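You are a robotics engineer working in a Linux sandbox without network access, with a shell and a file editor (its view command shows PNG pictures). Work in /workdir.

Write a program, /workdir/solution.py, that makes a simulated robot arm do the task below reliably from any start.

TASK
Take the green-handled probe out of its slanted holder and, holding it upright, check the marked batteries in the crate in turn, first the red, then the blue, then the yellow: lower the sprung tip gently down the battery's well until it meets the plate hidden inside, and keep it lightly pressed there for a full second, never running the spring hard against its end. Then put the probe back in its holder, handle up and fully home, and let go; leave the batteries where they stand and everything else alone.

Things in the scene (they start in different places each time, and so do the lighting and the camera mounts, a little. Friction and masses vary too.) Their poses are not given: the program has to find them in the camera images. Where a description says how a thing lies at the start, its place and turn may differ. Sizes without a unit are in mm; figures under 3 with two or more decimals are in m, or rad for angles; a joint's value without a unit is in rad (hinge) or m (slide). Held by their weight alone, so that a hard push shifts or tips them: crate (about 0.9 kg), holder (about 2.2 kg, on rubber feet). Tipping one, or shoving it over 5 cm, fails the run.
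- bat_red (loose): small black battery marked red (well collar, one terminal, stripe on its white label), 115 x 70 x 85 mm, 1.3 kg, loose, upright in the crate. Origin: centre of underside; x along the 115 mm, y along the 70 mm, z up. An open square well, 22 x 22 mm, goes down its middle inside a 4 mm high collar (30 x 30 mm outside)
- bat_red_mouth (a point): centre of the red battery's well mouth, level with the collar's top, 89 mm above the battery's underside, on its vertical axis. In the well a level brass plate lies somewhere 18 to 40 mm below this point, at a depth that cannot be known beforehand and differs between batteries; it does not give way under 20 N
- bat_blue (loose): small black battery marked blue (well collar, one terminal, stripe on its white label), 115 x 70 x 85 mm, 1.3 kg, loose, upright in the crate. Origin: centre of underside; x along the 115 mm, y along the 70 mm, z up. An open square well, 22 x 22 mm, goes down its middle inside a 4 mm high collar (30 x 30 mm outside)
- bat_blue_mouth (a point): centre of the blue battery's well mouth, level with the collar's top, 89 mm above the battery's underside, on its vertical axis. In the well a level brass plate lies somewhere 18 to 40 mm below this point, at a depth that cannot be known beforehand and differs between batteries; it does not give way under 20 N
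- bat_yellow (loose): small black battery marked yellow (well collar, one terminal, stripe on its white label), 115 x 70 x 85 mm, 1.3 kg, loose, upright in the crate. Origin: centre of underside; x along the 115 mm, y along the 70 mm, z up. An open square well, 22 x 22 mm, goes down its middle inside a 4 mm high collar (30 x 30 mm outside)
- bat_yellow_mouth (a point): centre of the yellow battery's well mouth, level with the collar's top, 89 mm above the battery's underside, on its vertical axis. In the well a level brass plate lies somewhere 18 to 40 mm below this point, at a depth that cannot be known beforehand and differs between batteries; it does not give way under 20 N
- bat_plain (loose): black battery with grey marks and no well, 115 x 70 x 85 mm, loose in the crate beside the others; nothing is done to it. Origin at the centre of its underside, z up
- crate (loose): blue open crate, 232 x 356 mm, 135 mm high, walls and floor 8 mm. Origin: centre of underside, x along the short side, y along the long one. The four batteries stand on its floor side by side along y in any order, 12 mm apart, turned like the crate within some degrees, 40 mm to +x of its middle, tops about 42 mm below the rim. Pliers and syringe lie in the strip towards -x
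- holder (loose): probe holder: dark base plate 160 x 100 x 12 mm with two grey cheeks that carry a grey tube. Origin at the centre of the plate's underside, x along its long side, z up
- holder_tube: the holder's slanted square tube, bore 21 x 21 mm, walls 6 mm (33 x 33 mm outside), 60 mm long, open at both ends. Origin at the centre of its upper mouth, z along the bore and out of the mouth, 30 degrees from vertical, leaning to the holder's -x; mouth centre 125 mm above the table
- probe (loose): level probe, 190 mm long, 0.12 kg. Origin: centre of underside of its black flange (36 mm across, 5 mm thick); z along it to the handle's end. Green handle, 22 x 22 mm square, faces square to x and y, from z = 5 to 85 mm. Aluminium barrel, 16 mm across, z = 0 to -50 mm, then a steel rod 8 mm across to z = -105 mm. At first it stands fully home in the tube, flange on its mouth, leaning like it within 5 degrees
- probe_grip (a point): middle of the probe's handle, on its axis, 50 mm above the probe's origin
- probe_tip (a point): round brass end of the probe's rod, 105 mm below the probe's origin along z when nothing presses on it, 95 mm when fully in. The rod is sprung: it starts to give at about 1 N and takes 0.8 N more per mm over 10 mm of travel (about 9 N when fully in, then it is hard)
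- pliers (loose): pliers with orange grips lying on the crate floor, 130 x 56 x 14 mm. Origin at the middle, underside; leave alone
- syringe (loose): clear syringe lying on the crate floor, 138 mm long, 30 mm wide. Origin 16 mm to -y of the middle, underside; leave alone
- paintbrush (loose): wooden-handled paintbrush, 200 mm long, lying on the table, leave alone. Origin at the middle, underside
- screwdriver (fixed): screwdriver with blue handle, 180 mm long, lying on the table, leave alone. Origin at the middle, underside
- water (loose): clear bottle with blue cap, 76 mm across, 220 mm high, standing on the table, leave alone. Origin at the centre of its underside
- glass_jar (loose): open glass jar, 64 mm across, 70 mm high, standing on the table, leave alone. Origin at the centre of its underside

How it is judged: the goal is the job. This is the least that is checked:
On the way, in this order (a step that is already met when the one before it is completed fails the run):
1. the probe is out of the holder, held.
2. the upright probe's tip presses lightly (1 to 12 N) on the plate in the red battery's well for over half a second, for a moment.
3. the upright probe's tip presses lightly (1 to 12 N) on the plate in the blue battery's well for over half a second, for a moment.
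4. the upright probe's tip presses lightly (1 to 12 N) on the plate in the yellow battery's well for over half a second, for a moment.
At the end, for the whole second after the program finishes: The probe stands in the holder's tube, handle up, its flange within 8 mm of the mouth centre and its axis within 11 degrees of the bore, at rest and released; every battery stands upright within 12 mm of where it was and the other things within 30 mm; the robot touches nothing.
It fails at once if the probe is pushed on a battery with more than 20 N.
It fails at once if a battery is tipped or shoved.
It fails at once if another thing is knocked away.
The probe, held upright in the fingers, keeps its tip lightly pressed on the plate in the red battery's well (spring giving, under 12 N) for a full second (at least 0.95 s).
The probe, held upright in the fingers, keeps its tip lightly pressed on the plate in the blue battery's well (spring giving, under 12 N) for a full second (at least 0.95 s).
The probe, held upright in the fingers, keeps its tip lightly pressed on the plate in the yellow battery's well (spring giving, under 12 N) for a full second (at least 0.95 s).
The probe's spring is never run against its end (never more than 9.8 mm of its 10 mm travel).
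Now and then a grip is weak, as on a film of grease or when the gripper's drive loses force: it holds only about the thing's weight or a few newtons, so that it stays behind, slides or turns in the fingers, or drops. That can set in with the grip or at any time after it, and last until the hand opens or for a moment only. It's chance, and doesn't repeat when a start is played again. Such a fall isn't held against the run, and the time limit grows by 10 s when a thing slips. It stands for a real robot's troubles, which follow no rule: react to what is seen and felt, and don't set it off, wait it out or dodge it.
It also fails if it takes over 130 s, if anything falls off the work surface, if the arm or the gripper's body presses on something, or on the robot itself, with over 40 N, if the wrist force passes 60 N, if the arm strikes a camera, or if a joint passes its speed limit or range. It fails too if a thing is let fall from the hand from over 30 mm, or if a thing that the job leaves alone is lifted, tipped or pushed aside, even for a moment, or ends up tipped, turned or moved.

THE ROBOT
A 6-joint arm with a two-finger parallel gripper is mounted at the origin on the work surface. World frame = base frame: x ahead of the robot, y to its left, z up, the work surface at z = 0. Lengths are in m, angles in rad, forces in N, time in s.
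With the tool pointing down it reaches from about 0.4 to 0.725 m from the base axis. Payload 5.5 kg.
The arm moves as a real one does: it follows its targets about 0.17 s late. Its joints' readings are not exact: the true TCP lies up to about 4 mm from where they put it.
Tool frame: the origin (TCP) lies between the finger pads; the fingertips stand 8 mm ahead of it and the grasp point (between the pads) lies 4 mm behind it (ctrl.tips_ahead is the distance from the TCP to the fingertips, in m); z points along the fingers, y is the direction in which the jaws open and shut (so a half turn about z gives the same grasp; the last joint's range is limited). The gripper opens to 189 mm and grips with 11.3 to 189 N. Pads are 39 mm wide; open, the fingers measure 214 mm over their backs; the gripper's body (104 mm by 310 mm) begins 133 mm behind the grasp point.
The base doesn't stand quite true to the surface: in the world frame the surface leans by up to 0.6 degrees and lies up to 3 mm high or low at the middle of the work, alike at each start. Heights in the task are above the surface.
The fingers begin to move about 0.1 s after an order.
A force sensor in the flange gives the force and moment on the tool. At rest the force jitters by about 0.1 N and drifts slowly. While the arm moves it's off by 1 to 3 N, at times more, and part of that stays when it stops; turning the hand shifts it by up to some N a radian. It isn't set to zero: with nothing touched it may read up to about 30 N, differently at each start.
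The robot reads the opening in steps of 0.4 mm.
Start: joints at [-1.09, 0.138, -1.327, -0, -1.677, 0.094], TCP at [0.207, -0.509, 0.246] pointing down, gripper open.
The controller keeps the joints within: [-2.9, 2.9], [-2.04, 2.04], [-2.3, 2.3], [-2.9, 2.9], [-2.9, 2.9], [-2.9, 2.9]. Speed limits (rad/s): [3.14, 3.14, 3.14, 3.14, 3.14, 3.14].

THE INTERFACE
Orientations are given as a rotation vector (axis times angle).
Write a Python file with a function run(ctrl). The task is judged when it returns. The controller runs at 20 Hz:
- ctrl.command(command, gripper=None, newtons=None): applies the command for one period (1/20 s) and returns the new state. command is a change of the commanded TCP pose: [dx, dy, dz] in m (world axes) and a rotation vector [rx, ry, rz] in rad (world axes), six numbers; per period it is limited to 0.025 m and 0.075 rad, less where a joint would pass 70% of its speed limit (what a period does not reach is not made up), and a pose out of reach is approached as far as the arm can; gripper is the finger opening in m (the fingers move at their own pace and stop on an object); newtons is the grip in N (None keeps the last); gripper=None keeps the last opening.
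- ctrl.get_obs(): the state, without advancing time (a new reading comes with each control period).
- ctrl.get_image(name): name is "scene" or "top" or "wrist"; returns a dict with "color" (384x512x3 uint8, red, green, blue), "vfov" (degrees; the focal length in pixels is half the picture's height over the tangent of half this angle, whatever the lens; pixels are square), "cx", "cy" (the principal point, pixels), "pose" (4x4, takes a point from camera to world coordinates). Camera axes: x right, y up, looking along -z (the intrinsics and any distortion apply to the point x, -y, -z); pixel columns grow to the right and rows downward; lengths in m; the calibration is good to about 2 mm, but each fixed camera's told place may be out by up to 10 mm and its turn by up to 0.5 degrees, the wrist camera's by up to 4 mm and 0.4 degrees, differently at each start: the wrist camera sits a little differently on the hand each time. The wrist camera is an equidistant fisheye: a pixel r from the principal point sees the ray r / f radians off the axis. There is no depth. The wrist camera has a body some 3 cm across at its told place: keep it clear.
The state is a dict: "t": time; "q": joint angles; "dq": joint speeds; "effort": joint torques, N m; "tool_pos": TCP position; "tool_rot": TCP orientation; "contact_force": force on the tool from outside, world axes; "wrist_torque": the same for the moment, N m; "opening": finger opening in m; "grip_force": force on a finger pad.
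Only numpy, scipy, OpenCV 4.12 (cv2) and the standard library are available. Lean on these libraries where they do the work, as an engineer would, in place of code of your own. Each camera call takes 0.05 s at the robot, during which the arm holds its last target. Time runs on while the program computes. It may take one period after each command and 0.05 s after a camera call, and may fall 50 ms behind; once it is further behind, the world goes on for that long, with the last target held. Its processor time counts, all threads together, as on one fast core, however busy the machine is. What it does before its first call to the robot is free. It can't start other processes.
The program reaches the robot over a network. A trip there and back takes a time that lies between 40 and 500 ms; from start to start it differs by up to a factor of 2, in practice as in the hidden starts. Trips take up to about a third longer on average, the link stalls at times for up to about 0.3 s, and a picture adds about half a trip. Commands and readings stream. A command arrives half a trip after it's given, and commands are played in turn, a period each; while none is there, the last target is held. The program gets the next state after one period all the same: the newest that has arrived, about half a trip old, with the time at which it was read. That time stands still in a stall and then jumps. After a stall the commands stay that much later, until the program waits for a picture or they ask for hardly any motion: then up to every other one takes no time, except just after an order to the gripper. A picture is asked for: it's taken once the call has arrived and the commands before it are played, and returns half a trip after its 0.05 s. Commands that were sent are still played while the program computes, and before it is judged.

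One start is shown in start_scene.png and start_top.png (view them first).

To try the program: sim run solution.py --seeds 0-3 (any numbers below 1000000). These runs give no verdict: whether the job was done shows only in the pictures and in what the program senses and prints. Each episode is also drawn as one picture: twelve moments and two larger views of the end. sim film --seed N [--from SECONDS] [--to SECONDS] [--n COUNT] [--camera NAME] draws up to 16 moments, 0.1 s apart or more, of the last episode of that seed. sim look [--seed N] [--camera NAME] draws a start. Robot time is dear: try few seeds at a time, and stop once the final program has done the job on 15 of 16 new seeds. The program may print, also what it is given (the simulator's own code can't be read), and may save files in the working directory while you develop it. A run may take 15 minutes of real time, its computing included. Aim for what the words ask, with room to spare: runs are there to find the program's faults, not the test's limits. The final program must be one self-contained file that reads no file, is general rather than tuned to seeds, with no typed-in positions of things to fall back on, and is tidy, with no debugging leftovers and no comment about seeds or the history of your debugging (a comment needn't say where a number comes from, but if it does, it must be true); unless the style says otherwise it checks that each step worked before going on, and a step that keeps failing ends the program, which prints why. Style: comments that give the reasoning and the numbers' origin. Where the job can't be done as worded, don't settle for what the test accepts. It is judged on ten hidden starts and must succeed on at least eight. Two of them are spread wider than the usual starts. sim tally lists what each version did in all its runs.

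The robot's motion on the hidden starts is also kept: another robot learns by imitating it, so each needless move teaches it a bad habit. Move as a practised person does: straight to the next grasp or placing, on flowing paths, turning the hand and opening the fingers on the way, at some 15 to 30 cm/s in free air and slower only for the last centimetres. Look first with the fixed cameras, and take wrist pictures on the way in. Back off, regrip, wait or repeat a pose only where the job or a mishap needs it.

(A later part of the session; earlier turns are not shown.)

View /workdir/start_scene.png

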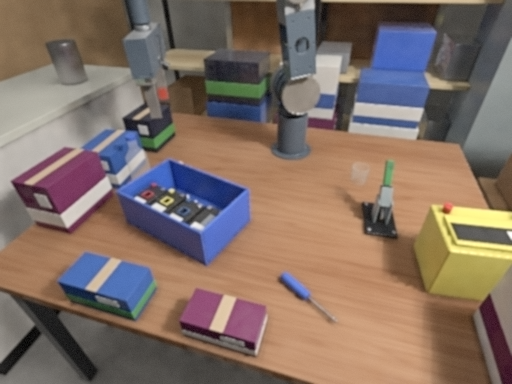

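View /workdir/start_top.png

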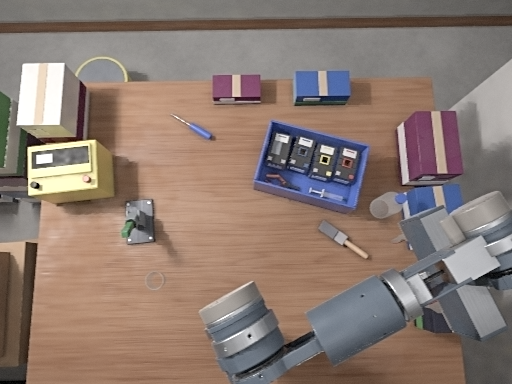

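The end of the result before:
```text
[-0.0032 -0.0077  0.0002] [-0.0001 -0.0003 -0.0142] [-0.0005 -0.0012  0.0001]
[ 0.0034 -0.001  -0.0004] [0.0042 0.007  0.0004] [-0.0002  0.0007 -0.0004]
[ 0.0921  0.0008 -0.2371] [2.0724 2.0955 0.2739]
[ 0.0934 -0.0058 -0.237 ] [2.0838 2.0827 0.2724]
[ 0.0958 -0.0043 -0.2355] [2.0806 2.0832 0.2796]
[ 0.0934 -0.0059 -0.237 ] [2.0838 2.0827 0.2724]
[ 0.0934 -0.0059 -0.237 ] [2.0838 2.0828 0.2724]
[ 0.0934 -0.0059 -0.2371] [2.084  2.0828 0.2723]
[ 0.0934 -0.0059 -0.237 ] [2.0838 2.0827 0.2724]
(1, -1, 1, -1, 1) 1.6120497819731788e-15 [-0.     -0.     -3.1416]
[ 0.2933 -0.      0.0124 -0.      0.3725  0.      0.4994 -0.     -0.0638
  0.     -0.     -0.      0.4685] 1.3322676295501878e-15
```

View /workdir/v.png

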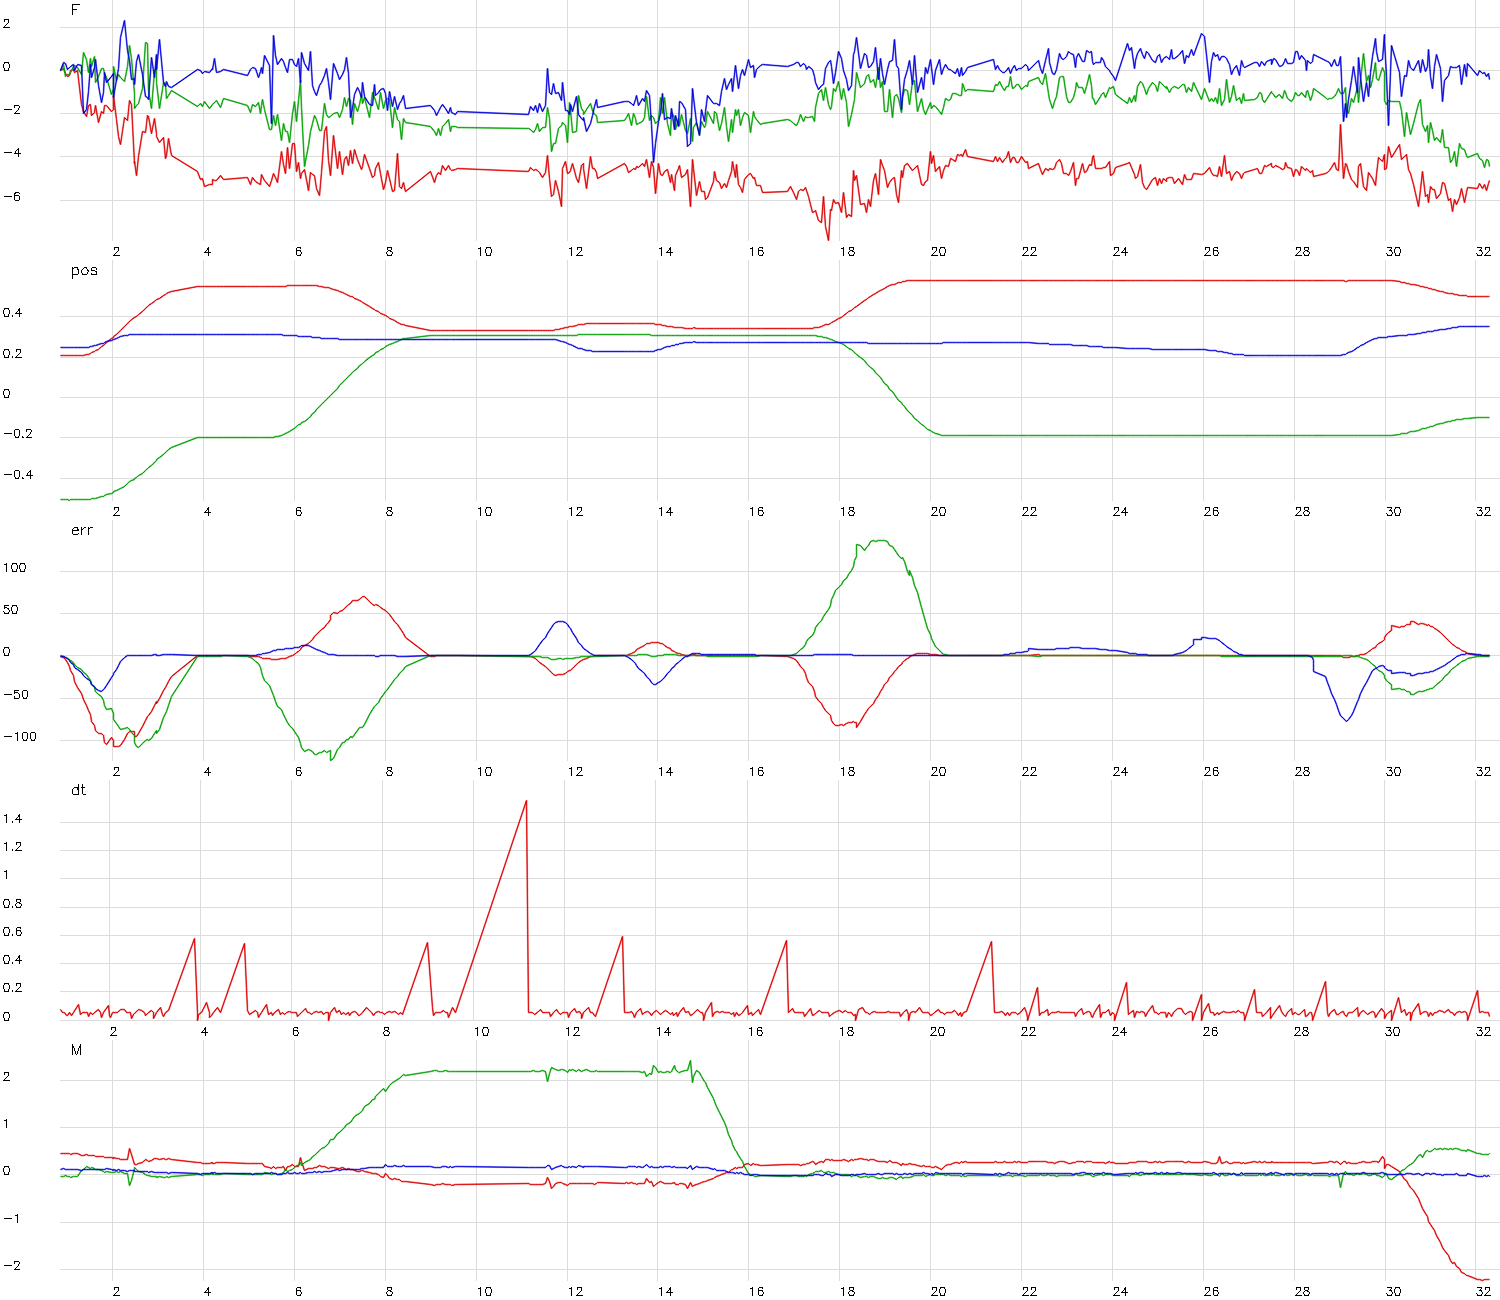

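```bash
cd /workdir; python3 -c "
import pickle,cv2,numpy as np
L,I=pickle.load(open('d/ex1.pkl','rb'))
up=lambda a,k:cv2.resize(a[...,::-1],None,fx=k,fy=k,interpolation=cv2.INTER_CUBIC)
cv2.imwrite('v.png',np.vstack([np.hstack([up(I[5]['color'][150:290,200:340],5),up(I[8]['color'][155:295,200:340],5)]),np.hstack([up(I[9]['color'][55:195,200:340],5),up(I[10]['color'][125:265,165:305],5)])]))"
```

View /workdir/v.png

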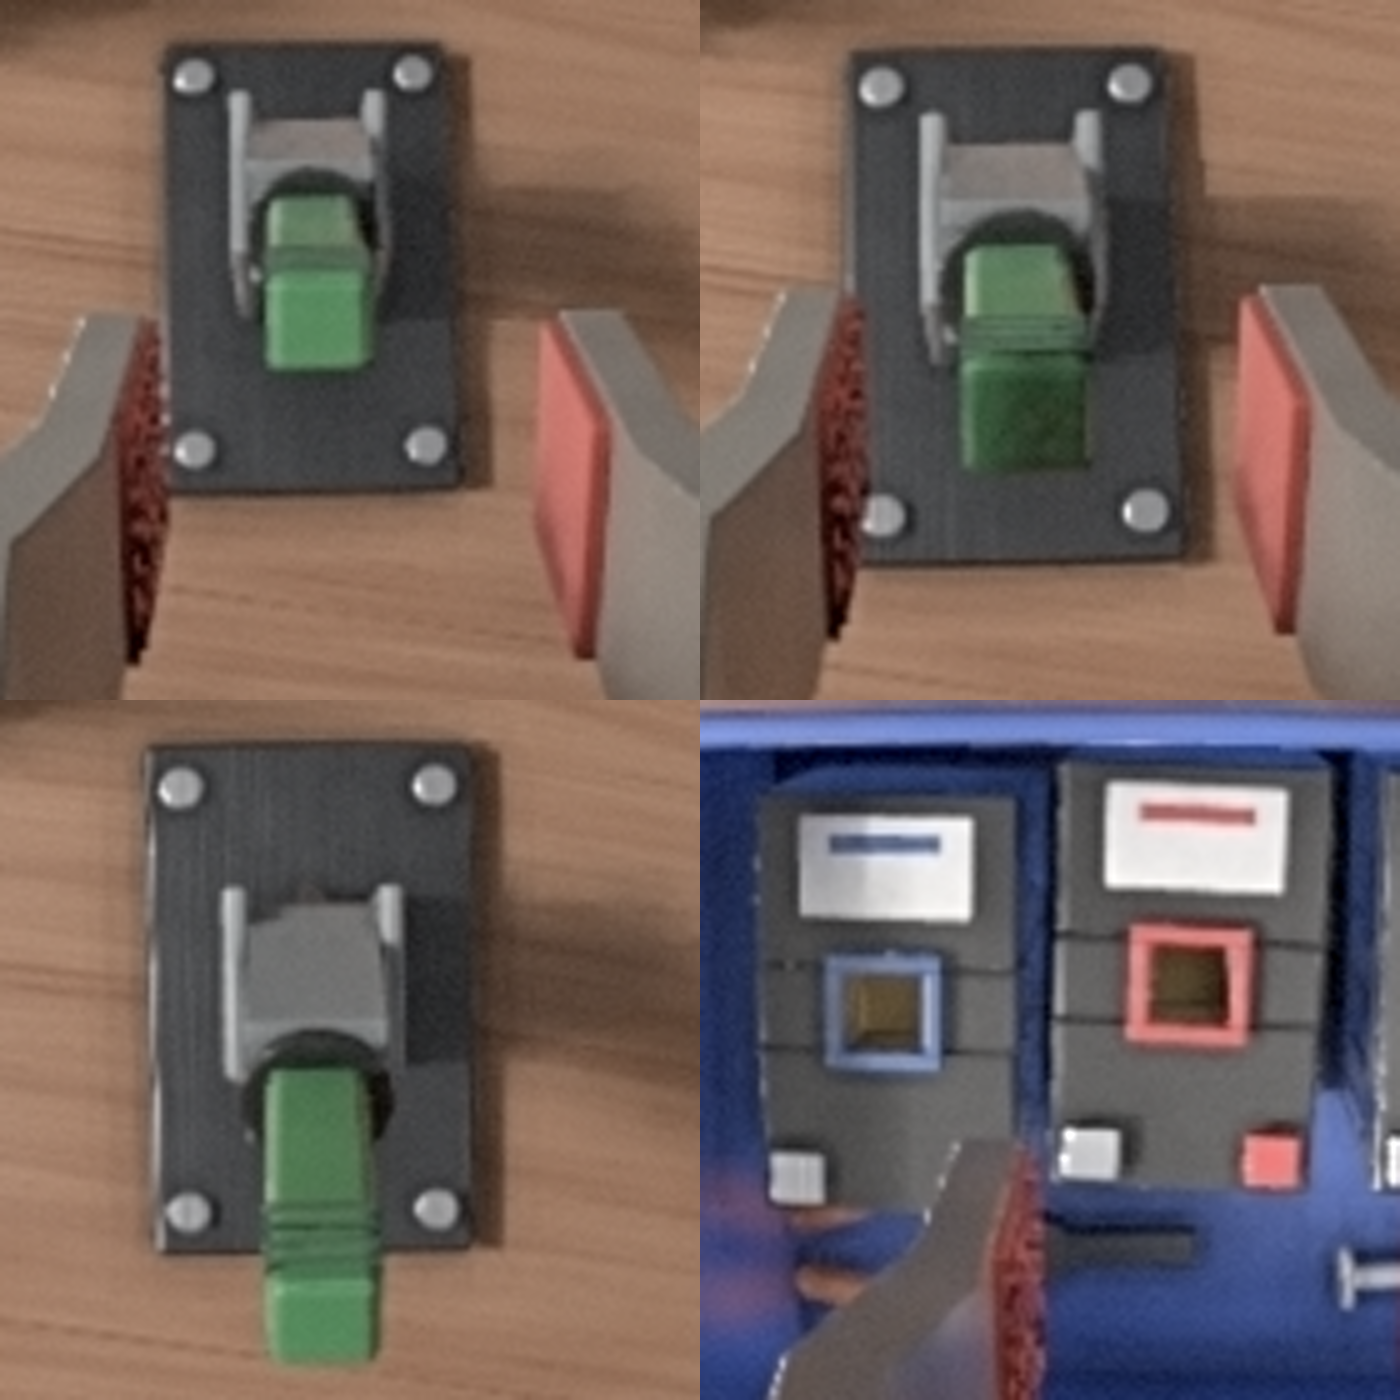

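```bash
cd /workdir; cat > t3.py <<'E'
import pickle,cv2,numpy as np
from scipy.optimize import least_squares
from scipy.spatial.transform import Rotation as Rot
np.set_printoptions(precision=4,suppress=True)
L,I=pickle.load(open('d/ex1.pkl','rb'))
def ray(im,uv):
    f=192/np.tan(np.radians(im['vfov'])/2);x=(np.array(uv)-[im['cx'],im['cy']])/f;r=np.linalg.norm(x)
    return im['pose'][:3,:3]@np.r_[x[0]/r*np.sin(r),-x[1]/r*np.sin(r),-np.cos(r)]
G={5:[(238.5,165),(282,164.4),(238.5,239.7),(285,238.6)],8:[(235.8,172),(285.3,171.4),(236.4,257.8),(288.6,256.6)],9:[(235.6,72.2),(286.4,71.6),(237.4,157),(286.8,156.4)]}
P=[]
for k in range(4):
    A=0;b=0;pl=[]
    for i in G:
        g=cv2.cvtColor(I[i]['color'],cv2.COLOR_RGB2GRAY).astype(float);u,v=np.round(G[i][k]).astype(int)
        w=np.clip(g[v-5:v+6,u-5:u+6]-110,0,30);yy,xx=np.mgrid[v-5:v+6,u-5:u+6];w*=np.hypot(xx-u,yy-v)<5.1;uv=(w*xx).sum()/w.sum(),(w*yy).sum()/w.sum()
        d=ray(I[i],uv);c=I[i]['pose'][:3,3];M=np.eye(3)-np.outer(d,d);A=A+M;b=b+M@c;pl.append(c+d*(0.014-c[2])/d[2])
    P.append(np.linalg.solve(A,b));print(P[-1],np.array(pl)[:,:2].ravel())
P=np.array(P);print([np.linalg.norm(P[a]-P[b]) for a,b in[(0,1),(2,3),(0,2),(1,3)]],P.mean(0))
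# battery rectified
im=I[10];f=192/np.tan(np.radians(im['vfov'])/2)
def rect(im,c,yaw,z,hx,hy,s=.0004):
    X,Y=np.meshgrid(np.arange(hx,-hx,-s),np.arange(hy,-hy,-s),indexing='ij')
    W=Rot.from_euler('z',yaw).apply(np.c_[X.ravel(),Y.ravel(),0*X.ravel()])+[c[0],c[1],z]
    q=(W-im['pose'][:3,3])@im['pose'][:3,:3];r=np.hypot(q[:,0],q[:,1]);th=np.arctan2(r,-q[:,2])
    u=im['cx']+f*th*q[:,0]/r;v=im['cy']-f*th*q[:,1]/r
    o=cv2.remap(im['color'],u.reshape(X.shape).astype('f4'),v.reshape(X.shape).astype('f4'),cv2.INTER_CUBIC)[...,::-1].copy()
    o[::25,::25]=(0,255,0);return o
a=rect(I[10],(.58,-.22),-.2,.094,.1,.2);b=rect(I[9],P.mean(0),np.radians(8.4),.013,.1,.1)
cv2.imwrite('v.png',np.hstack([a,b]))
E
python3 t3.py
```

View /workdir/v.png

```text
[0.4925 0.3769 0.0008] [0.4876 0.376  0.4882 0.3751 0.4911 0.3749]
[0.5047 0.2999 0.0022] [0.4999 0.3011 0.5003 0.3002 0.5033 0.2995]
[0.3607 0.3547 0.0039] [0.3595 0.3545 0.36   0.3529 0.3622 0.3544]
[0.3735 0.2783 0.0056] [0.3723 0.2794 0.3726 0.2785 0.3746 0.2788]
[np.float64(0.0780153795827397), np.float64(0.07755895046889422), np.float64(0.13370241923419268), np.float64(0.13297741501989566)] [0.4329 0.3275 0.0031]
```

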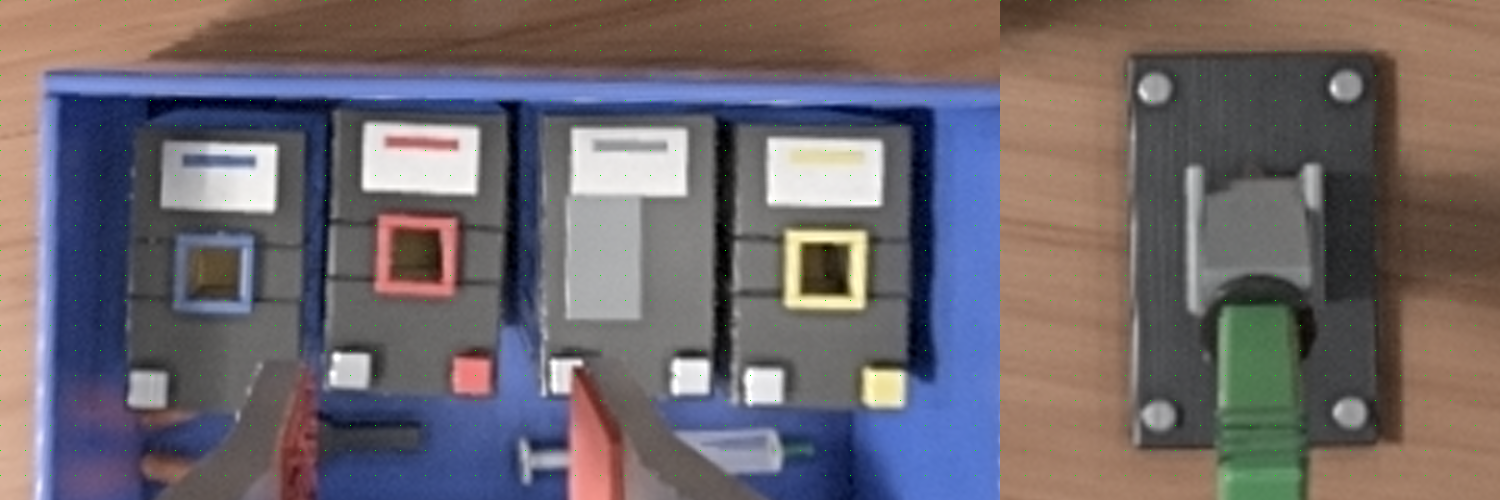

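```bash
cd /workdir; cat > vis.py <<'E'
import cv2
import numpy as np
from scipy.optimize import least_squares, linear_sum_assignment
from scipy.spatial.transform import Rotation as Rot

UP = np.array([0.0, 0.0, 1.0])
MOUTH_Z = 0.097
PLATE_Z = 0.013
SCREWS = np.array([[x, y] for x in (0.0655, -0.0655) for y in (0.0383, -0.0383)])
COLOURS = ("red", "blue", "yellow")


class Failure(Exception):
    pass


def turn2(yaw):
    return np.array([[np.cos(yaw), -np.sin(yaw)], [np.sin(yaw), np.cos(yaw)]])


class View:
    def __init__(self, image, fisheye):
        self.rgb = image["color"].astype(np.float32)
        self.pose = np.array(image["pose"])
        self.focal = 0.5 * self.rgb.shape[0] / np.tan(np.radians(image["vfov"]) / 2)
        self.centre = np.array([image["cx"], image["cy"]])
        self.fisheye = fisheye

    def project(self, points):
        c = (points - self.pose[:3, 3]) @ self.pose[:3, :3] * [1, -1, -1]
        side = np.hypot(c[..., 0], c[..., 1]) + 1e-12
        radius = np.arctan2(side, c[..., 2]) if self.fisheye else side / c[..., 2]
        return self.centre + self.focal * c[..., :2] * (radius / side)[..., None]

    def ray(self, pixels):
        x = (np.asarray(pixels) - self.centre) / self.focal
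        radius = np.linalg.norm(x, axis=-1, keepdims=True) + 1e-12
        angle = radius if self.fisheye else np.arctan(radius)
        return np.concatenate([x / radius * np.sin(angle), np.cos(angle)], -1) * [1, -1, -1] @ self.pose[:3, :3].T

    def on_plane(self, pixels, z):
        d = self.ray(pixels)
        return self.pose[:3, 3] + d * (z - self.pose[2, 3]) / d[..., 2:]

    def plan(self, centre, yaw, z, half, step):
        xy = grid(half, step) @ turn2(yaw).T + centre[:2]
        uv = self.project(np.dstack([xy, np.full(xy.shape[:2], z)])).astype(np.float32)
        return cv2.remap(self.rgb, uv, None, cv2.INTER_LINEAR), xy


def grid(half, step):
    n = np.round(np.broadcast_to(half, 2) / step).astype(int)
    return np.dstack(np.mgrid[-n[0]:n[0] + 1, -n[1]:n[1] + 1]) * step


def box(xy, half, centre=(0, 0)):
    return (np.abs(xy - centre) <= half).all(-1)


def contrast(inside, outside):
    return (inside / inside.sum() - outside / outside.sum()).astype(np.float32)


def correlate(image, kernel):
    return cv2.filter2D(image.astype(np.float32), -1, kernel, borderType=cv2.BORDER_REPLICATE)


def tint(rgb, colour):
    r, g, b = np.moveaxis(rgb, -1, 0)
    excess = {"red": r - 2 * g + b if False else r - np.maximum(g, b) - np.abs(g - b), "blue": b - r, "yellow": np.minimum(r, g) - b - np.abs(r - g),
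              "green": g - (r + b) / 2 - np.maximum(r - g, 0) - np.maximum(b - g, 0), "wood": r - b}[colour]
    return excess / (rgb.max(-1) + 20)


def find_crate(view):
    step = 0.005
    rgb, xy = view.plan(np.array([0.5, 0.0]), 0, MOUTH_Z, (0.42, 0.7), step)
    blue = tint(rgb, "blue") > 0.22
    best = (-1,)
    for yaw in np.radians(np.arange(-180, 180, 5)):
        p = grid(0.215, step) @ turn2(yaw)
        row = box(p, (0.052, 0.155), (0.04, 0))
        score = correlate(blue, contrast(box(p, (0.116, 0.178)) & ~box(p, (0.06, 0.16), (0.04, 0)), row))
        k = np.unravel_index(score.argmax(), score.shape)
        best = max(best, (score[k], yaw, tuple(xy[k])))
    return best


def find_collars(view, row, yaw, reach):
    step = 0.001
    rgb, xy = view.plan(row, yaw, MOUTH_Z, (0.02 + reach, 0.145 + reach), step)
    p = grid(0.021, step)
    ring = box(p, 0.0151) & ~box(p, 0.0109)
    kernel = contrast(ring, ~box(p, 0.0169) | box(p, 0.0091))
    local = (xy - row[:2]) @ turn2(yaw)
    scores, places = np.zeros((3, 4)), np.zeros((3, 4, 2))
    for i, colour in enumerate(COLOURS):
        t = np.clip(tint(rgb, colour), 0, 0.4)
        response = correlate(t, kernel)
        for j in range(4):
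            slot = np.where(box(local, reach, (0, 0.082 * (j - 1.5))), response, -1)
            k = np.unravel_index(slot.argmax(), slot.shape)
            scores[i, j], places[i, j] = slot[k], xy[k]
    rows, slots = linear_sum_assignment(scores, maximize=True)
    return scores, slots, places[rows, slots]


def green_blobs(view, least):
    n, labels, stats, centres = cv2.connectedComponentsWithStats((tint(view.rgb, "green") > 0.1).astype(np.uint8))
    return [(labels == i, centres[i]) for i in range(1, n) if least <= stats[i, 4] <= 12*least]


def find_holder(view):
    step = 0.003
    best = (-1,)
    for _, pixel in green_blobs(view, 25):
        handle = view.on_plane(pixel, 0.168)
        if not 0.25 < np.hypot(*handle[:2]) < 0.85:
            continue
        rgb, xy = view.plan(handle, 0, PLATE_Z, 0.17, step)
        wood = np.clip(tint(rgb, "wood") / 0.25, 0, 1)
        for yaw in np.radians(np.arange(-180, 180, 4)):
            p = grid(0.111, step) @ turn2(yaw)
            score = correlate(wood, contrast(box(p, (0.092, 0.062)) & ~box(p, (0.08, 0.05)), box(p, (0.08, 0.05)) & ~box(p, (0.068, 0.038))))
            score[np.linalg.norm(xy - handle[:2] - turn2(yaw) @ [0.035, 0], axis=-1) > 0.02] = -1
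            k = np.unravel_index(score.argmax(), score.shape)
            best = max(best, (score[k], yaw, tuple(xy[k]), tuple(handle)))
    return best
E
cat > t4.py <<'E'
from vis import *
import pickle,glob,time
np.set_printoptions(precision=2,suppress=True,linewidth=200)
caps=[pickle.load(open(f,'rb'))['top'] for f in sorted(glob.glob('d/cap*'))]
out=[];res=[]
for s in range(42):
    im=caps[s] if s<2 else dict(caps[0],color=cv2.imread(f'looks/top_{s}.png')[...,::-1])
    v=View(im,False);t=time.time();c=find_crate(v);t1=time.time();h=find_holder(v);t2=time.time()
    row=np.array(c[2])+turn2(c[1])@[.04,0];sc,sl,pl=find_collars(v,row,c[1],.022)
    print(s,'%.2f %4.0f'%(c[0],np.degrees(c[1])),'| %.2f %4.0f'%(h[0],np.degrees(h[1])),np.array(h[2]),(np.array(h[3][:2])-h[2])@turn2(h[1])*1e3,sl,sc[range(3),sl],np.sort(sc,1)[:,-2],np.hypot(*pl.T).max().round(2),'%.2f %.2f %.2f'%(t1-t,t2-t1,time.time()-t2))
    res.append((h,pl))
    a=cv2.resize(im['color'][...,::-1],None,fx=1,fy=1)
    for p,col in zip(pl,[(0,0,255),(255,255,0),(0,255,255)]):cv2.circle(a,v.project(np.r_[p,.097]).round().astype(int),1,col,-1)
    for p in SCREWS@turn2(h[1]).T+h[2]:cv2.circle(a,v.project(np.r_[p,.013]).round().astype(int),1,(0,0,255),-1)
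    out.append(a[85:260,100:390])
cv2.imwrite('v.png',np.vstack([np.hstack(out[i:i+6]) for i in range(0,42,6)]));pickle.dump(res,open('d/res.pkl','wb'))
E
OMP_NUM_THREADS=1 python3 t4.py
```

View /workdir/v.png

```text
0 0.73  -10 | 0.61    8 [0.44 0.32] [-42.84  -3.07] [2 3 0] [0.08 0.04 0.05] [0.   0.01 0.  ] 0.66 0.24 0.44 0.02
1 0.82  -10 | 0.65   -8 [0.36 0.31] [-41.59  -5.85] [1 2 3] [0.07 0.04 0.05] [0.01 0.02 0.  ] 0.68 0.23 0.75 0.02
2 0.71  -15 | 0.57  -20 [0.55 0.19] [-42.55  -5.91] [1 2 3] [0.07 0.05 0.04] [0.   0.02 0.  ] 0.71 0.23 0.44 0.02
3 0.71   -5 | 0.54  -16 [0.56 0.24] [-46.56  -0.87] [0 2 1] [0.08 0.04 0.03] [0.   0.01 0.  ] 0.56 0.24 0.65 0.02
4 0.71   20 | 0.55  -16 [0.48 0.3 ] [-42.85  -2.93] [3 1 2] [0.08 0.04 0.03] [0.   0.02 0.  ] 0.6 0.23 0.64 0.02
5 0.77   -5 | 0.59  -20 [0.41 0.29] [-42.55  -5.91] [3 2 0] [0.08 0.06 0.05] [0.02 0.05 0.  ] 0.69 0.23 0.64 0.02
6 0.69  -15 | 0.41  -12 [0.57 0.2 ] [-48.82  -1.18] [2 0 3] [0.07 0.03 0.03] [0.01 0.01 0.  ] 0.61 0.23 0.43 0.02
7 0.73  -30 | 0.59   12 [0.54 0.18] [-45.26   3.49] [0 1 2] [0.08 0.05 0.05] [0.   0.03 0.  ] 0.57 0.24 0.64 0.02
8 0.69  -25 | 0.55   -8 [0.55 0.16] [-51.34  -1.16] [3 0 1] [0.08 0.05 0.06] [0.   0.03 0.  ] 0.58 0.24 0.64 0.02
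9 0.67  -10 | 0.61   16 [0.55 0.32] [-44.51  -2.84] [3 1 0] [0.07 0.04 0.02] [0.   0.03 0.  ] 0.6 0.23 0.64 0.02
10 0.68  -20 | 0.48   12 [0.62 0.32] [-54.69   2.42] [3 2 0] [0.06 0.05 0.07] [0.   0.02 0.  ] 0.7 0.24 0.65 0.02
11 0.72  -35 | 0.55  -16 [0.56 0.26] [-46.56  -0.87] [1 2 0] [0.07 0.05 0.07] [0.   0.03 0.  ] 0.68 0.23 0.44 0.02
12 0.73   10 | 0.64  -20 [0.49 0.29] [-41.52  -8.73] [0 2 1] [0.08 0.04 0.06] [0.   0.02 0.  ] 0.64 0.22 0.49 0.03
13 0.76   -5 | 0.53  -20 [0.41 0.36] [-46.39  -4.11] [1 0 3] [0.07 0.04 0.03] [0.01 0.01 0.  ] 0.61 0.26 0.42 0.02
14 0.79    0 | 0.51    8 [0.57 0.39] [-48.37   0.74] [0 3 1] [0.08 0.05 0.04] [0.   0.02 0.  ] 0.57 0.24 0.44 0.02
15 0.75  -30 | 0.52   -8 [0.65 0.2 ] [-51.76   1.81] [2 3 0] [0.06 0.03 0.04] [0.01 0.02 0.  ] 0.62 0.25 0.42 0.02
16 0.72    0 | 0.52   12 [0.5  0.26] [-43.58  -3.01] [3 0 1] [0.08 0.05 0.07] [0.   0.03 0.  ] 0.6 0.23 0.43 0.02
17 0.73    0 | 0.51    0 [0.6  0.23] [-51.   0.] [3 0 2] [0.08 0.04 0.03] [0.01 0.01 0.  ] 0.69 0.23 0.22 0.02
18 0.79    5 | 0.63    0 [0.57 0.29] [-48.   0.] [3 2 0] [0.07 0.04 0.06] [0.01 0.04 0.  ] 0.7 0.23 0.42 0.02
19 0.66  -10 | 0.46    0 [0.51 0.39] [-45.  -3.] [2 0 1] [0.07 0.04 0.02] [0.01 0.01 0.  ] 0.49 0.23 0.43 0.02
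20 0.72  -10 | 0.64   20 [0.62 0.33] [-51.26  -0.5 ] [1 0 3] [0.07 0.03 0.03] [0.   0.01 0.  ] 0.61 0.23 0.43 0.02
21 0.65  -25 | 0.43  -16 [0.55 0.21] [-49.45  -1.7 ] [3 2 1] [0.06 0.04 0.02] [0.01 0.01 0.  ] 0.68 0.23 0.22 0.02
22 0.70    0 | 0.61   12 [0.53 0.32] [-42.95  -0.07] [2 1 3] [0.08 0.05 0.04] [0.   0.01 0.  ] 0.58 0.24 0.66 0.02
23 0.73  -25 | 0.56  -20 [0.66 0.24] [-49.21  -5.14] [1 0 3] [0.08 0.05 0.05] [0.   0.03 0.  ] 0.57 0.24 0.66 0.02
24 0.70   -5 | 0.48  -20 [0.61 0.32] [-50.24  -2.32] [1 2 3] [0.07 0.05 0.05] [0.   0.02 0.  ] 0.69 0.24 0.44 0.02
25 0.64  -30 | 0.47  -12 [0.45 0.24] [-45.26  -3.49] [2 0 3] [0.07 0.03 0.01] [0.01 0.01 0.  ] 0.65 0.23 0.43 0.02
26 0.65  -20 | 0.58  -16 [0.49 0.36] [-44.91  -6.64] [3 2 0] [0.07 0.04 0.06] [0. 0. 0.] 0.71 0.24 0.89 0.02
27 0.71    5 | 0.51  -16 [0.62 0.21] [-49.45  -1.7 ] [3 0 2] [0.1  0.04 0.06] [0.01 0.03 0.  ] 0.59 0.26 0.45 0.02
28 0.70  -25 | 0.51  -16 [0.44 0.35] [-42.03  -5.81] [1 2 3] [0.08 0.05 0.03] [0.   0.05 0.  ] 0.64 0.26 0.65 0.02
29 0.75  -15 | 0.61   -4 [0.39 0.31] [-45.31   2.85] [1 3 2] [0.09 0.05 0.06] [0.   0.03 0.  ] 0.56 0.24 0.64 0.02
30 0.70    5 | 0.47  -16 [0.51 0.28] [-46.56  -0.87] [2 3 1] [0.07 0.03 0.05] [0. 0. 0.] 0.64 0.23 0.45 0.02
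31 0.73   -5 | 0.57  -16 [0.6  0.23] [-42.85  -2.93] [0 2 1] [0.07 0.05 0.04] [0.01 0.04 0.  ] 0.69 0.27 0.53 0.02
32 0.76  -25 | 0.62    8 [0.61 0.22] [-48.37   0.74] [2 0 1] [0.08 0.05 0.05] [0.01 0.01 0.  ] 0.73 0.29 0.51 0.03
33 0.74    5 | 0.62    0 [0.57 0.35] [-45.   0.] [1 3 0] [0.07 0.05 0.06] [0.   0.02 0.  ] 0.67 0.34 0.98 0.03
34 0.65   -5 | 0.27   12 [0.46 0.29] [-40.02  -0.69] [2 0 1] [0.06 0.03 0.02] [0.01 0.   0.  ] 0.53 0.39 0.63 0.02
35 0.67  -15 | 0.47   16 [0.57 0.22] [-49.45   1.7 ] [1 2 0] [0.07 0.03 0.03] [0.01 0.   0.  ] 0.61 0.35 0.61 0.02
36 0.75    5 | 0.68   12 [0.42 0.33] [-47.14  -5.32] [0 3 1] [0.07 0.03 0.04] [0.01 0.02 0.  ] 0.67 0.34 0.65 0.03
37 0.71  -15 | 0.53    8 [0.5  0.33] [-42.84  -3.07] [0 3 1] [0.09 0.04 0.07] [0.01 0.01 0.  ] 0.52 0.33 1.04 0.02
38 0.71    5 | 0.57    0 [0.53 0.26] [-45.   0.] [0 2 1] [0.08 0.04 0.05] [0.   0.02 0.  ] 0.68 0.29 1.27 0.03
39 0.72   10 | 0.56  -12 [0.43 0.2 ] [-45.26  -3.49] [2 3 1] [0.08 0.05 0.03] [0.   0.03 0.  ] 0.67 0.39 0.99 0.03
40 0.64  -15 | 0.40   -8 [0.52 0.31] [-39.04  -2.46] [2 3 0] [0.08 0.04 0.05] [0.   0.01 0.  ] 0.69 0.35 1.45 0.02
41 0.65  -15 | 0.62    0 [0.45 0.34] [-42.  -6.] [2 1 3] [0.05 0.03 0.01] [0.02 0.01 0.  ] 0.7 0.34 0.60 0.02
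```

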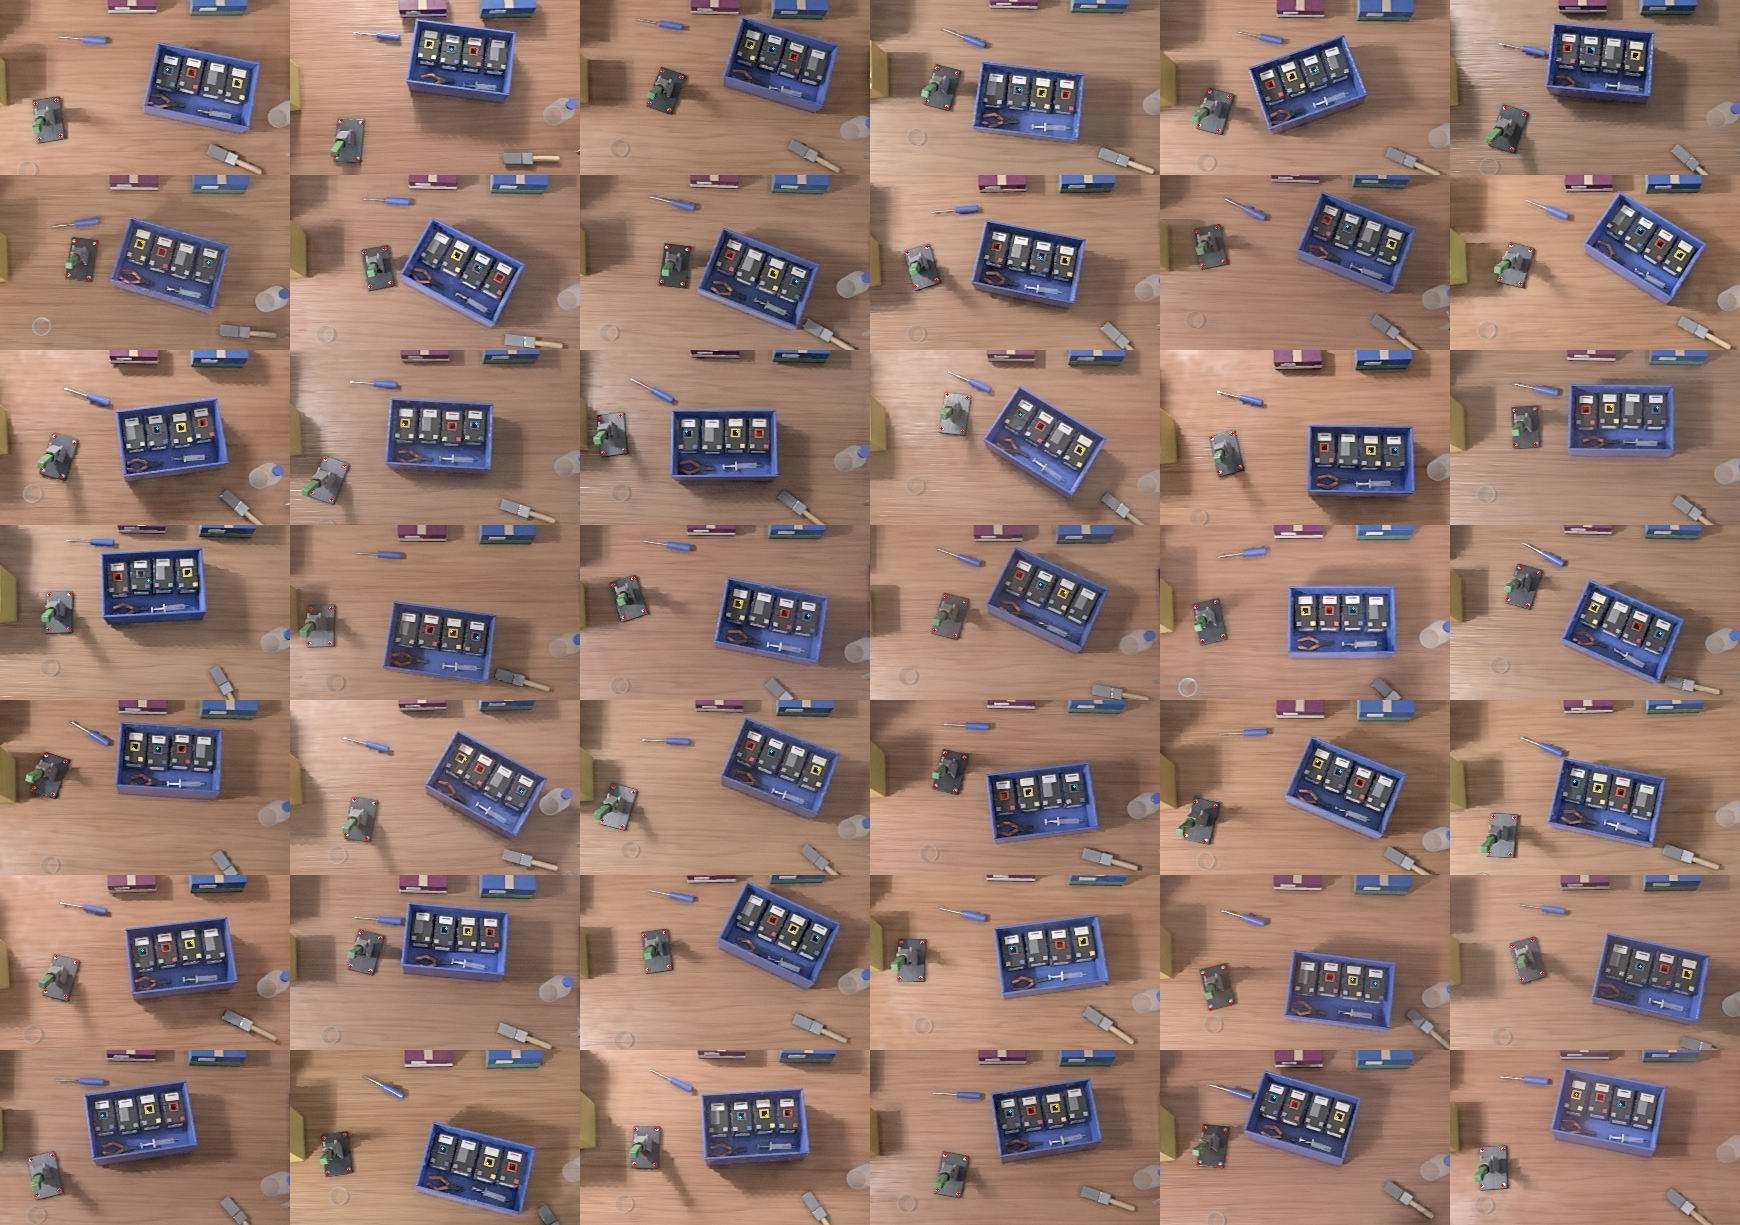

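```bash
cd /workdir; cat > kin.py <<'E'
import numpy as np
from scipy.spatial.transform import Rotation as Rot
def tool(yaw,tilt=0):
    return Rot.from_euler('z',yaw)*Rot.from_euler('y',-tilt)*Rot.from_euler('x',np.pi)
def ik(p,R):
    w=p-R.apply([0,0,.4685]);r=np.sqrt(w[0]**2+w[1]**2-.0638**2);q1=np.arctan2(w[1],w[0])+np.arctan2(.0638,r)
    a,b=r-.0124,w[2]-.2933;c=(a*a+b*b-.3725**2-.4994**2)/(2*.3725*.4994);e=np.arccos(np.clip(c,-1,1))
    q2=np.arctan2(a,b)-np.arctan2(.4994*np.sin(e),.3725+.4994*np.cos(e))
    M=(Rot.from_euler('ZY',[q1,q2+e]).inv()*R*Rot.from_euler('z',np.pi)).as_euler('ZYZ')
    return np.array([q1,q2,-e,M[0],-M[1],M[2]])
E
cat > t5.py <<'E'
from kin import *
import pickle
np.set_printoptions(precision=2,suppress=True,linewidth=200)
L,I=pickle.load(open('d/ex1.pkl','rb'))
for l in L[::100]:print(l['q'],ik(l['tool_pos'],Rot.from_rotvec(l['tool_rot'])))
res=pickle.load(open('d/res.pkl','rb'))
res+= [((0,np.radians(y),(x,yy)),np.array([[.75,0]])) for x,yy,y in [(.33,.25,0),(.38,.15,0),(.38,.15,20),(.35,.3,30),(.35,.3,-30)]]
for s,(h,pl) in enumerate(res):
    R=tool(h[1],np.radians(30));g=np.r_[h[2],0]+Rot.from_euler('z',h[1]).apply([-.02,0,.125])-R.apply([0,0,.035])
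    far=pl[np.hypot(*pl.T).argmax()]
    print(s,np.array(h[2]),ik(g,R),ik(g-R.apply([0,0,.12]),R)[2].round(2),ik(np.r_[far,.27],tool(0))[2].round(2))
E
python3 t5.py
cat > ex2.py <<'E'
import numpy as np, pickle
from scipy.spatial.transform import Rotation as Rot, Slerp
def tool(yaw,tilt=0):
    return Rot.from_euler('z',yaw)*Rot.from_euler('y',-tilt)*Rot.from_euler('x',np.pi)
def run(ctrl):
    L=[];I=[]
    o=ctrl.get_obs();S={'p':o['tool_pos'].copy(),'R':Rot.from_rotvec(o['tool_rot'])}
    def step(p,R,**k):
        o=ctrl.command(np.r_[p-S['p'],(R*S['R'].inv()).as_rotvec()],**k);S['p']=p;S['R']=R
        L.append(dict(o,cp=p,cr=R.as_rotvec()));return o
    def go(p,R,T,polar=False,**k):
        p0=S['p'];p=np.array(p);sl=Slerp([0,1],Rot.concatenate([S['R'],R]));n=int(T*20)
        for i in range(1,n+1):
            u=i/n;s=u*u*(3-2*u);q=p0+(p-p0)*s
            if polar:
                a=np.interp(s,[0,1],[np.arctan2(p0[1],p0[0]),np.arctan2(p[1],p[0])]);r=np.interp(s,[0,1],[np.hypot(*p0[:2]),np.hypot(*p[:2])])
                q=np.array([r*np.cos(a),r*np.sin(a),p0[2]+(p[2]-p0[2])*min(1,3*s)])
            step(q,sl(s),**k)
    def wait(T,**k):
        for i in range(int(T*20)):step(S['p'],S['R'],**k)
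    def pic(n='wrist'):
        im=ctrl.get_image(n);o=ctrl.get_obs();I.append(dict(im,obs=o,name=n,cp=S['p'],cr=S['R'].as_rotvec()));print(len(I)-1,o['t'],np.round(o['q'],2),np.round((o['tool_pos']-S['p'])*1e3,1))
    def touch(d,v,F,n):
        wait(.8);f0=np.mean([l['contact_force'] for l in L[-4:]],0)
        for i in range(n):
            o=step(S['p']+np.array(d)*v/20,S['R'])
            if -(o['contact_force']-f0)@d>F:break
        print('touch',o['t'],o['tool_pos'],o['contact_force']-f0);return o
    pic()
    yaw=np.radians(9.3);R=tool(yaw,np.radians(30));z=R.apply([0,0,1])
    g=np.array([.4425,.323,0])+Rot.from_euler('z',yaw).apply([-.015-.011,.0025,.125])-z*.03
    go(g-z*.12+[0,0,.03],R,4.5,True,gripper=.06);wait(.4);pic()
    go(g-z*.07,R,.8);go(g,R,1.2);wait(.4);pic();wait(1.5,gripper=0,newtons=30);pic()
    go(g-z*.135,R,2.5);wait(.3);pic();pic('scene')
    go([.589,-.188,.27],tool(-.2),3.,True);wait(.4);pic();pic('scene')
    go([.589,-.188,.225],tool(-.2),1);wait(.4);pic()
    touch([0,0,-1],.005,3,220);wait(1.5);pic()
    go([.589,-.188,.3],tool(-.2),1)
    for x,y in[(.58,.1),(.4,.1),(.4,-.08)]:
        go([x,y,.3],tool(0),1.3);go([x,y,.145],tool(0),1.2);wait(.3);pic();touch([0,0,-1],.005,3,130);wait(.7);go([x,y,.3],tool(0),1)
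    go(g-z*.135,R,2.5,True);wait(.3);pic();go(g-z*.002,R,4);wait(.7);wait(1,gripper=.06);go(g-z*.1,R,1);pic()
    pickle.dump((L,I),open('d/ex2.pkl','wb'))
E
```

```text
[-1.09  0.14 -1.33  0.   -1.68  0.09] [-1.07  0.1  -1.37  0.   -1.67  0.12]
[ 0.15 -0.12 -1.51 -0.02 -1.56  0.23] [ 0.18 -0.15 -1.54 -0.02 -1.57  0.26]
[ 1.32 -0.57 -2.07 -0.48 -1.44  1.19] [ 1.39 -0.62 -2.04 -0.49 -1.54  1.21]
[-0.19  0.3  -1.09 -0.   -1.75 -0.  ] [-0.17  0.26 -1.14 -0.   -1.74  0.02]
[-0.23  0.31 -1.14  0.   -1.69 -0.03] [-0.21  0.27 -1.19  0.   -1.68 -0.01]
[-0.28  0.27 -1.04  0.09 -1.81 -0.18] [-0.26  0.23 -1.1   0.09 -1.78 -0.16]
0 [0.44 0.32] [ 1.22 -0.5  -2.19 -0.49 -1.23  1.19] -2.05 -0.92
1 [0.36 0.31] [ 1.48 -0.42 -2.13 -0.53 -1.47  1.69] -1.94 -0.81
2 [0.55 0.19] [ 0.93 -0.27 -2.03 -0.53 -1.26  1.41] -1.88 -0.68
3 [0.56 0.24] [ 0.96 -0.19 -1.96 -0.52 -1.24  1.38] -1.83 -1.29
4 [0.48 0.3 ] [ 1.2  -0.2  -1.96 -0.53 -1.36  1.59] -1.8 -1.15
5 [0.41 0.29] [ 1.34 -0.27 -2.02 -0.52 -1.47  1.76] -1.83 -0.77
6 [0.57 0.2 ] [ 0.87 -0.29 -2.04 -0.5  -1.17  1.22] -1.92 -1.12
7 [0.54 0.18] [ 0.64 -0.61 -2.25 -0.25 -1.02  0.51] -2.14 -1.25
8 [0.55 0.16] [ 0.79 -0.48 -2.18 -0.45 -1.15  1.05] -2.05 -1.23
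9 [0.55 0.32] [ 0.87 -0.38 -2.11 -0.34 -0.99  0.72] -2.01 -1.14
10 [0.62 0.32] [ 0.78 -0.17 -1.94 -0.34 -0.95  0.71] -1.87 -0.74
11 [0.56 0.26] [ 1.   -0.15 -1.93 -0.53 -1.25  1.42] -1.79 -0.82
12 [0.49 0.29] [ 1.16 -0.15 -1.93 -0.53 -1.36  1.62] -1.76 -1.0
13 [0.41 0.36] [ 1.38 -0.08 -1.86 -0.52 -1.47  1.81] -1.66 -1.12
14 [0.57 0.39] [ 0.99 -0.11 -1.89 -0.45 -1.05  1.02] -1.81 -1.25
15 [0.65 0.2 ] [ 0.69 -0.15 -1.93 -0.44 -1.04  0.99] -1.84 -1.07
16 [0.5  0.26] [ 0.92 -0.57 -2.23 -0.37 -1.09  0.82] -2.11 -1.16
17 [0.6  0.23] [ 0.77 -0.3  -2.05 -0.42 -1.04  0.92] -1.95 -0.78
18 [0.57 0.29] [ 0.93 -0.26 -2.02 -0.47 -1.1   1.09] -1.91 -0.72
19 [0.51 0.39] [ 1.16 -0.12 -1.9  -0.52 -1.19  1.31] -1.78 -1.49
20 [0.62 0.33] [ 0.73 -0.21 -1.97 -0.24 -0.9   0.48] -1.91 -1.1
21 [0.55 0.21] [ 0.94 -0.28 -2.03 -0.52 -1.24  1.36] -1.9 -0.82
22 [0.53 0.32] [ 0.97 -0.38 -2.11 -0.41 -1.05  0.9 ] -2.01 -1.2
23 [0.66 0.24] [ 0.8   0.05 -1.73 -0.52 -1.18  1.31] -1.63 -1.26
24 [0.61 0.32] [ 0.98  0.12 -1.66 -0.53 -1.27  1.47] -1.53 -0.77
25 [0.45 0.24] [ 1.21 -0.45 -2.16 -0.53 -1.38  1.51] -1.98 -0.95
26 [0.49 0.36] [ 1.22 -0.03 -1.81 -0.54 -1.35  1.61] -1.65 -0.69
27 [0.62 0.21] [ 0.82 -0.13 -1.9  -0.51 -1.16  1.26] -1.79 -1.19
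28 [0.44 0.35] [ 1.32 -0.12 -1.89 -0.53 -1.41  1.7 ] -1.72 -1.01
29 [0.39 0.31] [ 1.42 -0.46 -2.16 -0.53 -1.41  1.56] -1.98 -1.27
30 [0.51 0.28] [ 1.11 -0.2  -1.96 -0.53 -1.31  1.51] -1.81 -1.01
31 [0.6  0.23] [ 0.87 -0.14 -1.91 -0.51 -1.19  1.3 ] -1.8 -0.79
32 [0.61 0.22] [ 0.67 -0.34 -2.08 -0.31 -0.97  0.66] -2.0 -0.56
33 [0.57 0.35] [ 1.01 -0.12 -1.89 -0.49 -1.12  1.18] -1.8 -0.88
34 [0.46 0.29] [ 1.08 -0.61 -2.25 -0.43 -1.17  0.97] -2.12 -1.36
35 [0.57 0.22] [ 0.63 -0.47 -2.17 -0.21 -0.96  0.43] -2.07 -1.12
36 [0.42 0.33] [ 1.25 -0.56 -2.22 -0.48 -1.23  1.15] -2.08 -0.89
37 [0.5  0.33] [ 1.08 -0.37 -2.1  -0.46 -1.13  1.08] -1.99 -1.39
38 [0.53 0.26] [ 0.97 -0.4  -2.12 -0.47 -1.15  1.11] -2.0 -0.83
39 [0.43 0.2 ] [ 1.23 -0.61 -2.25 -0.52 -1.44  1.49] -2.07 -0.86
40 [0.52 0.31] [ 1.09 -0.2  -1.96 -0.52 -1.23  1.37] -1.83 -0.78
41 [0.45 0.34] [ 1.26 -0.33 -2.07 -0.52 -1.27  1.38] -1.93 -0.75
42 [0.33 0.25] [ 1.59 -0.78 -2.35 -0.52 -1.59  1.59] -2.13 -0.35
43 [0.38 0.15] [ 1.3  -1.08 -2.47 -0.5  -1.6   1.24] -2.25 -0.35
44 [0.38 0.15] [ 0.91 -1.31 -2.53 -0.27 -1.47  0.53] -2.3 -0.35
45 [0.35 0.3 ] [ 1.29 -1.02 -2.44 -0.36 -1.34  0.78] -2.26 -0.35
46 [0.35 0.3 ] [ 1.46 -0.15 -1.92 -0.48 -1.59  2.02] -1.69 -0.35
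```

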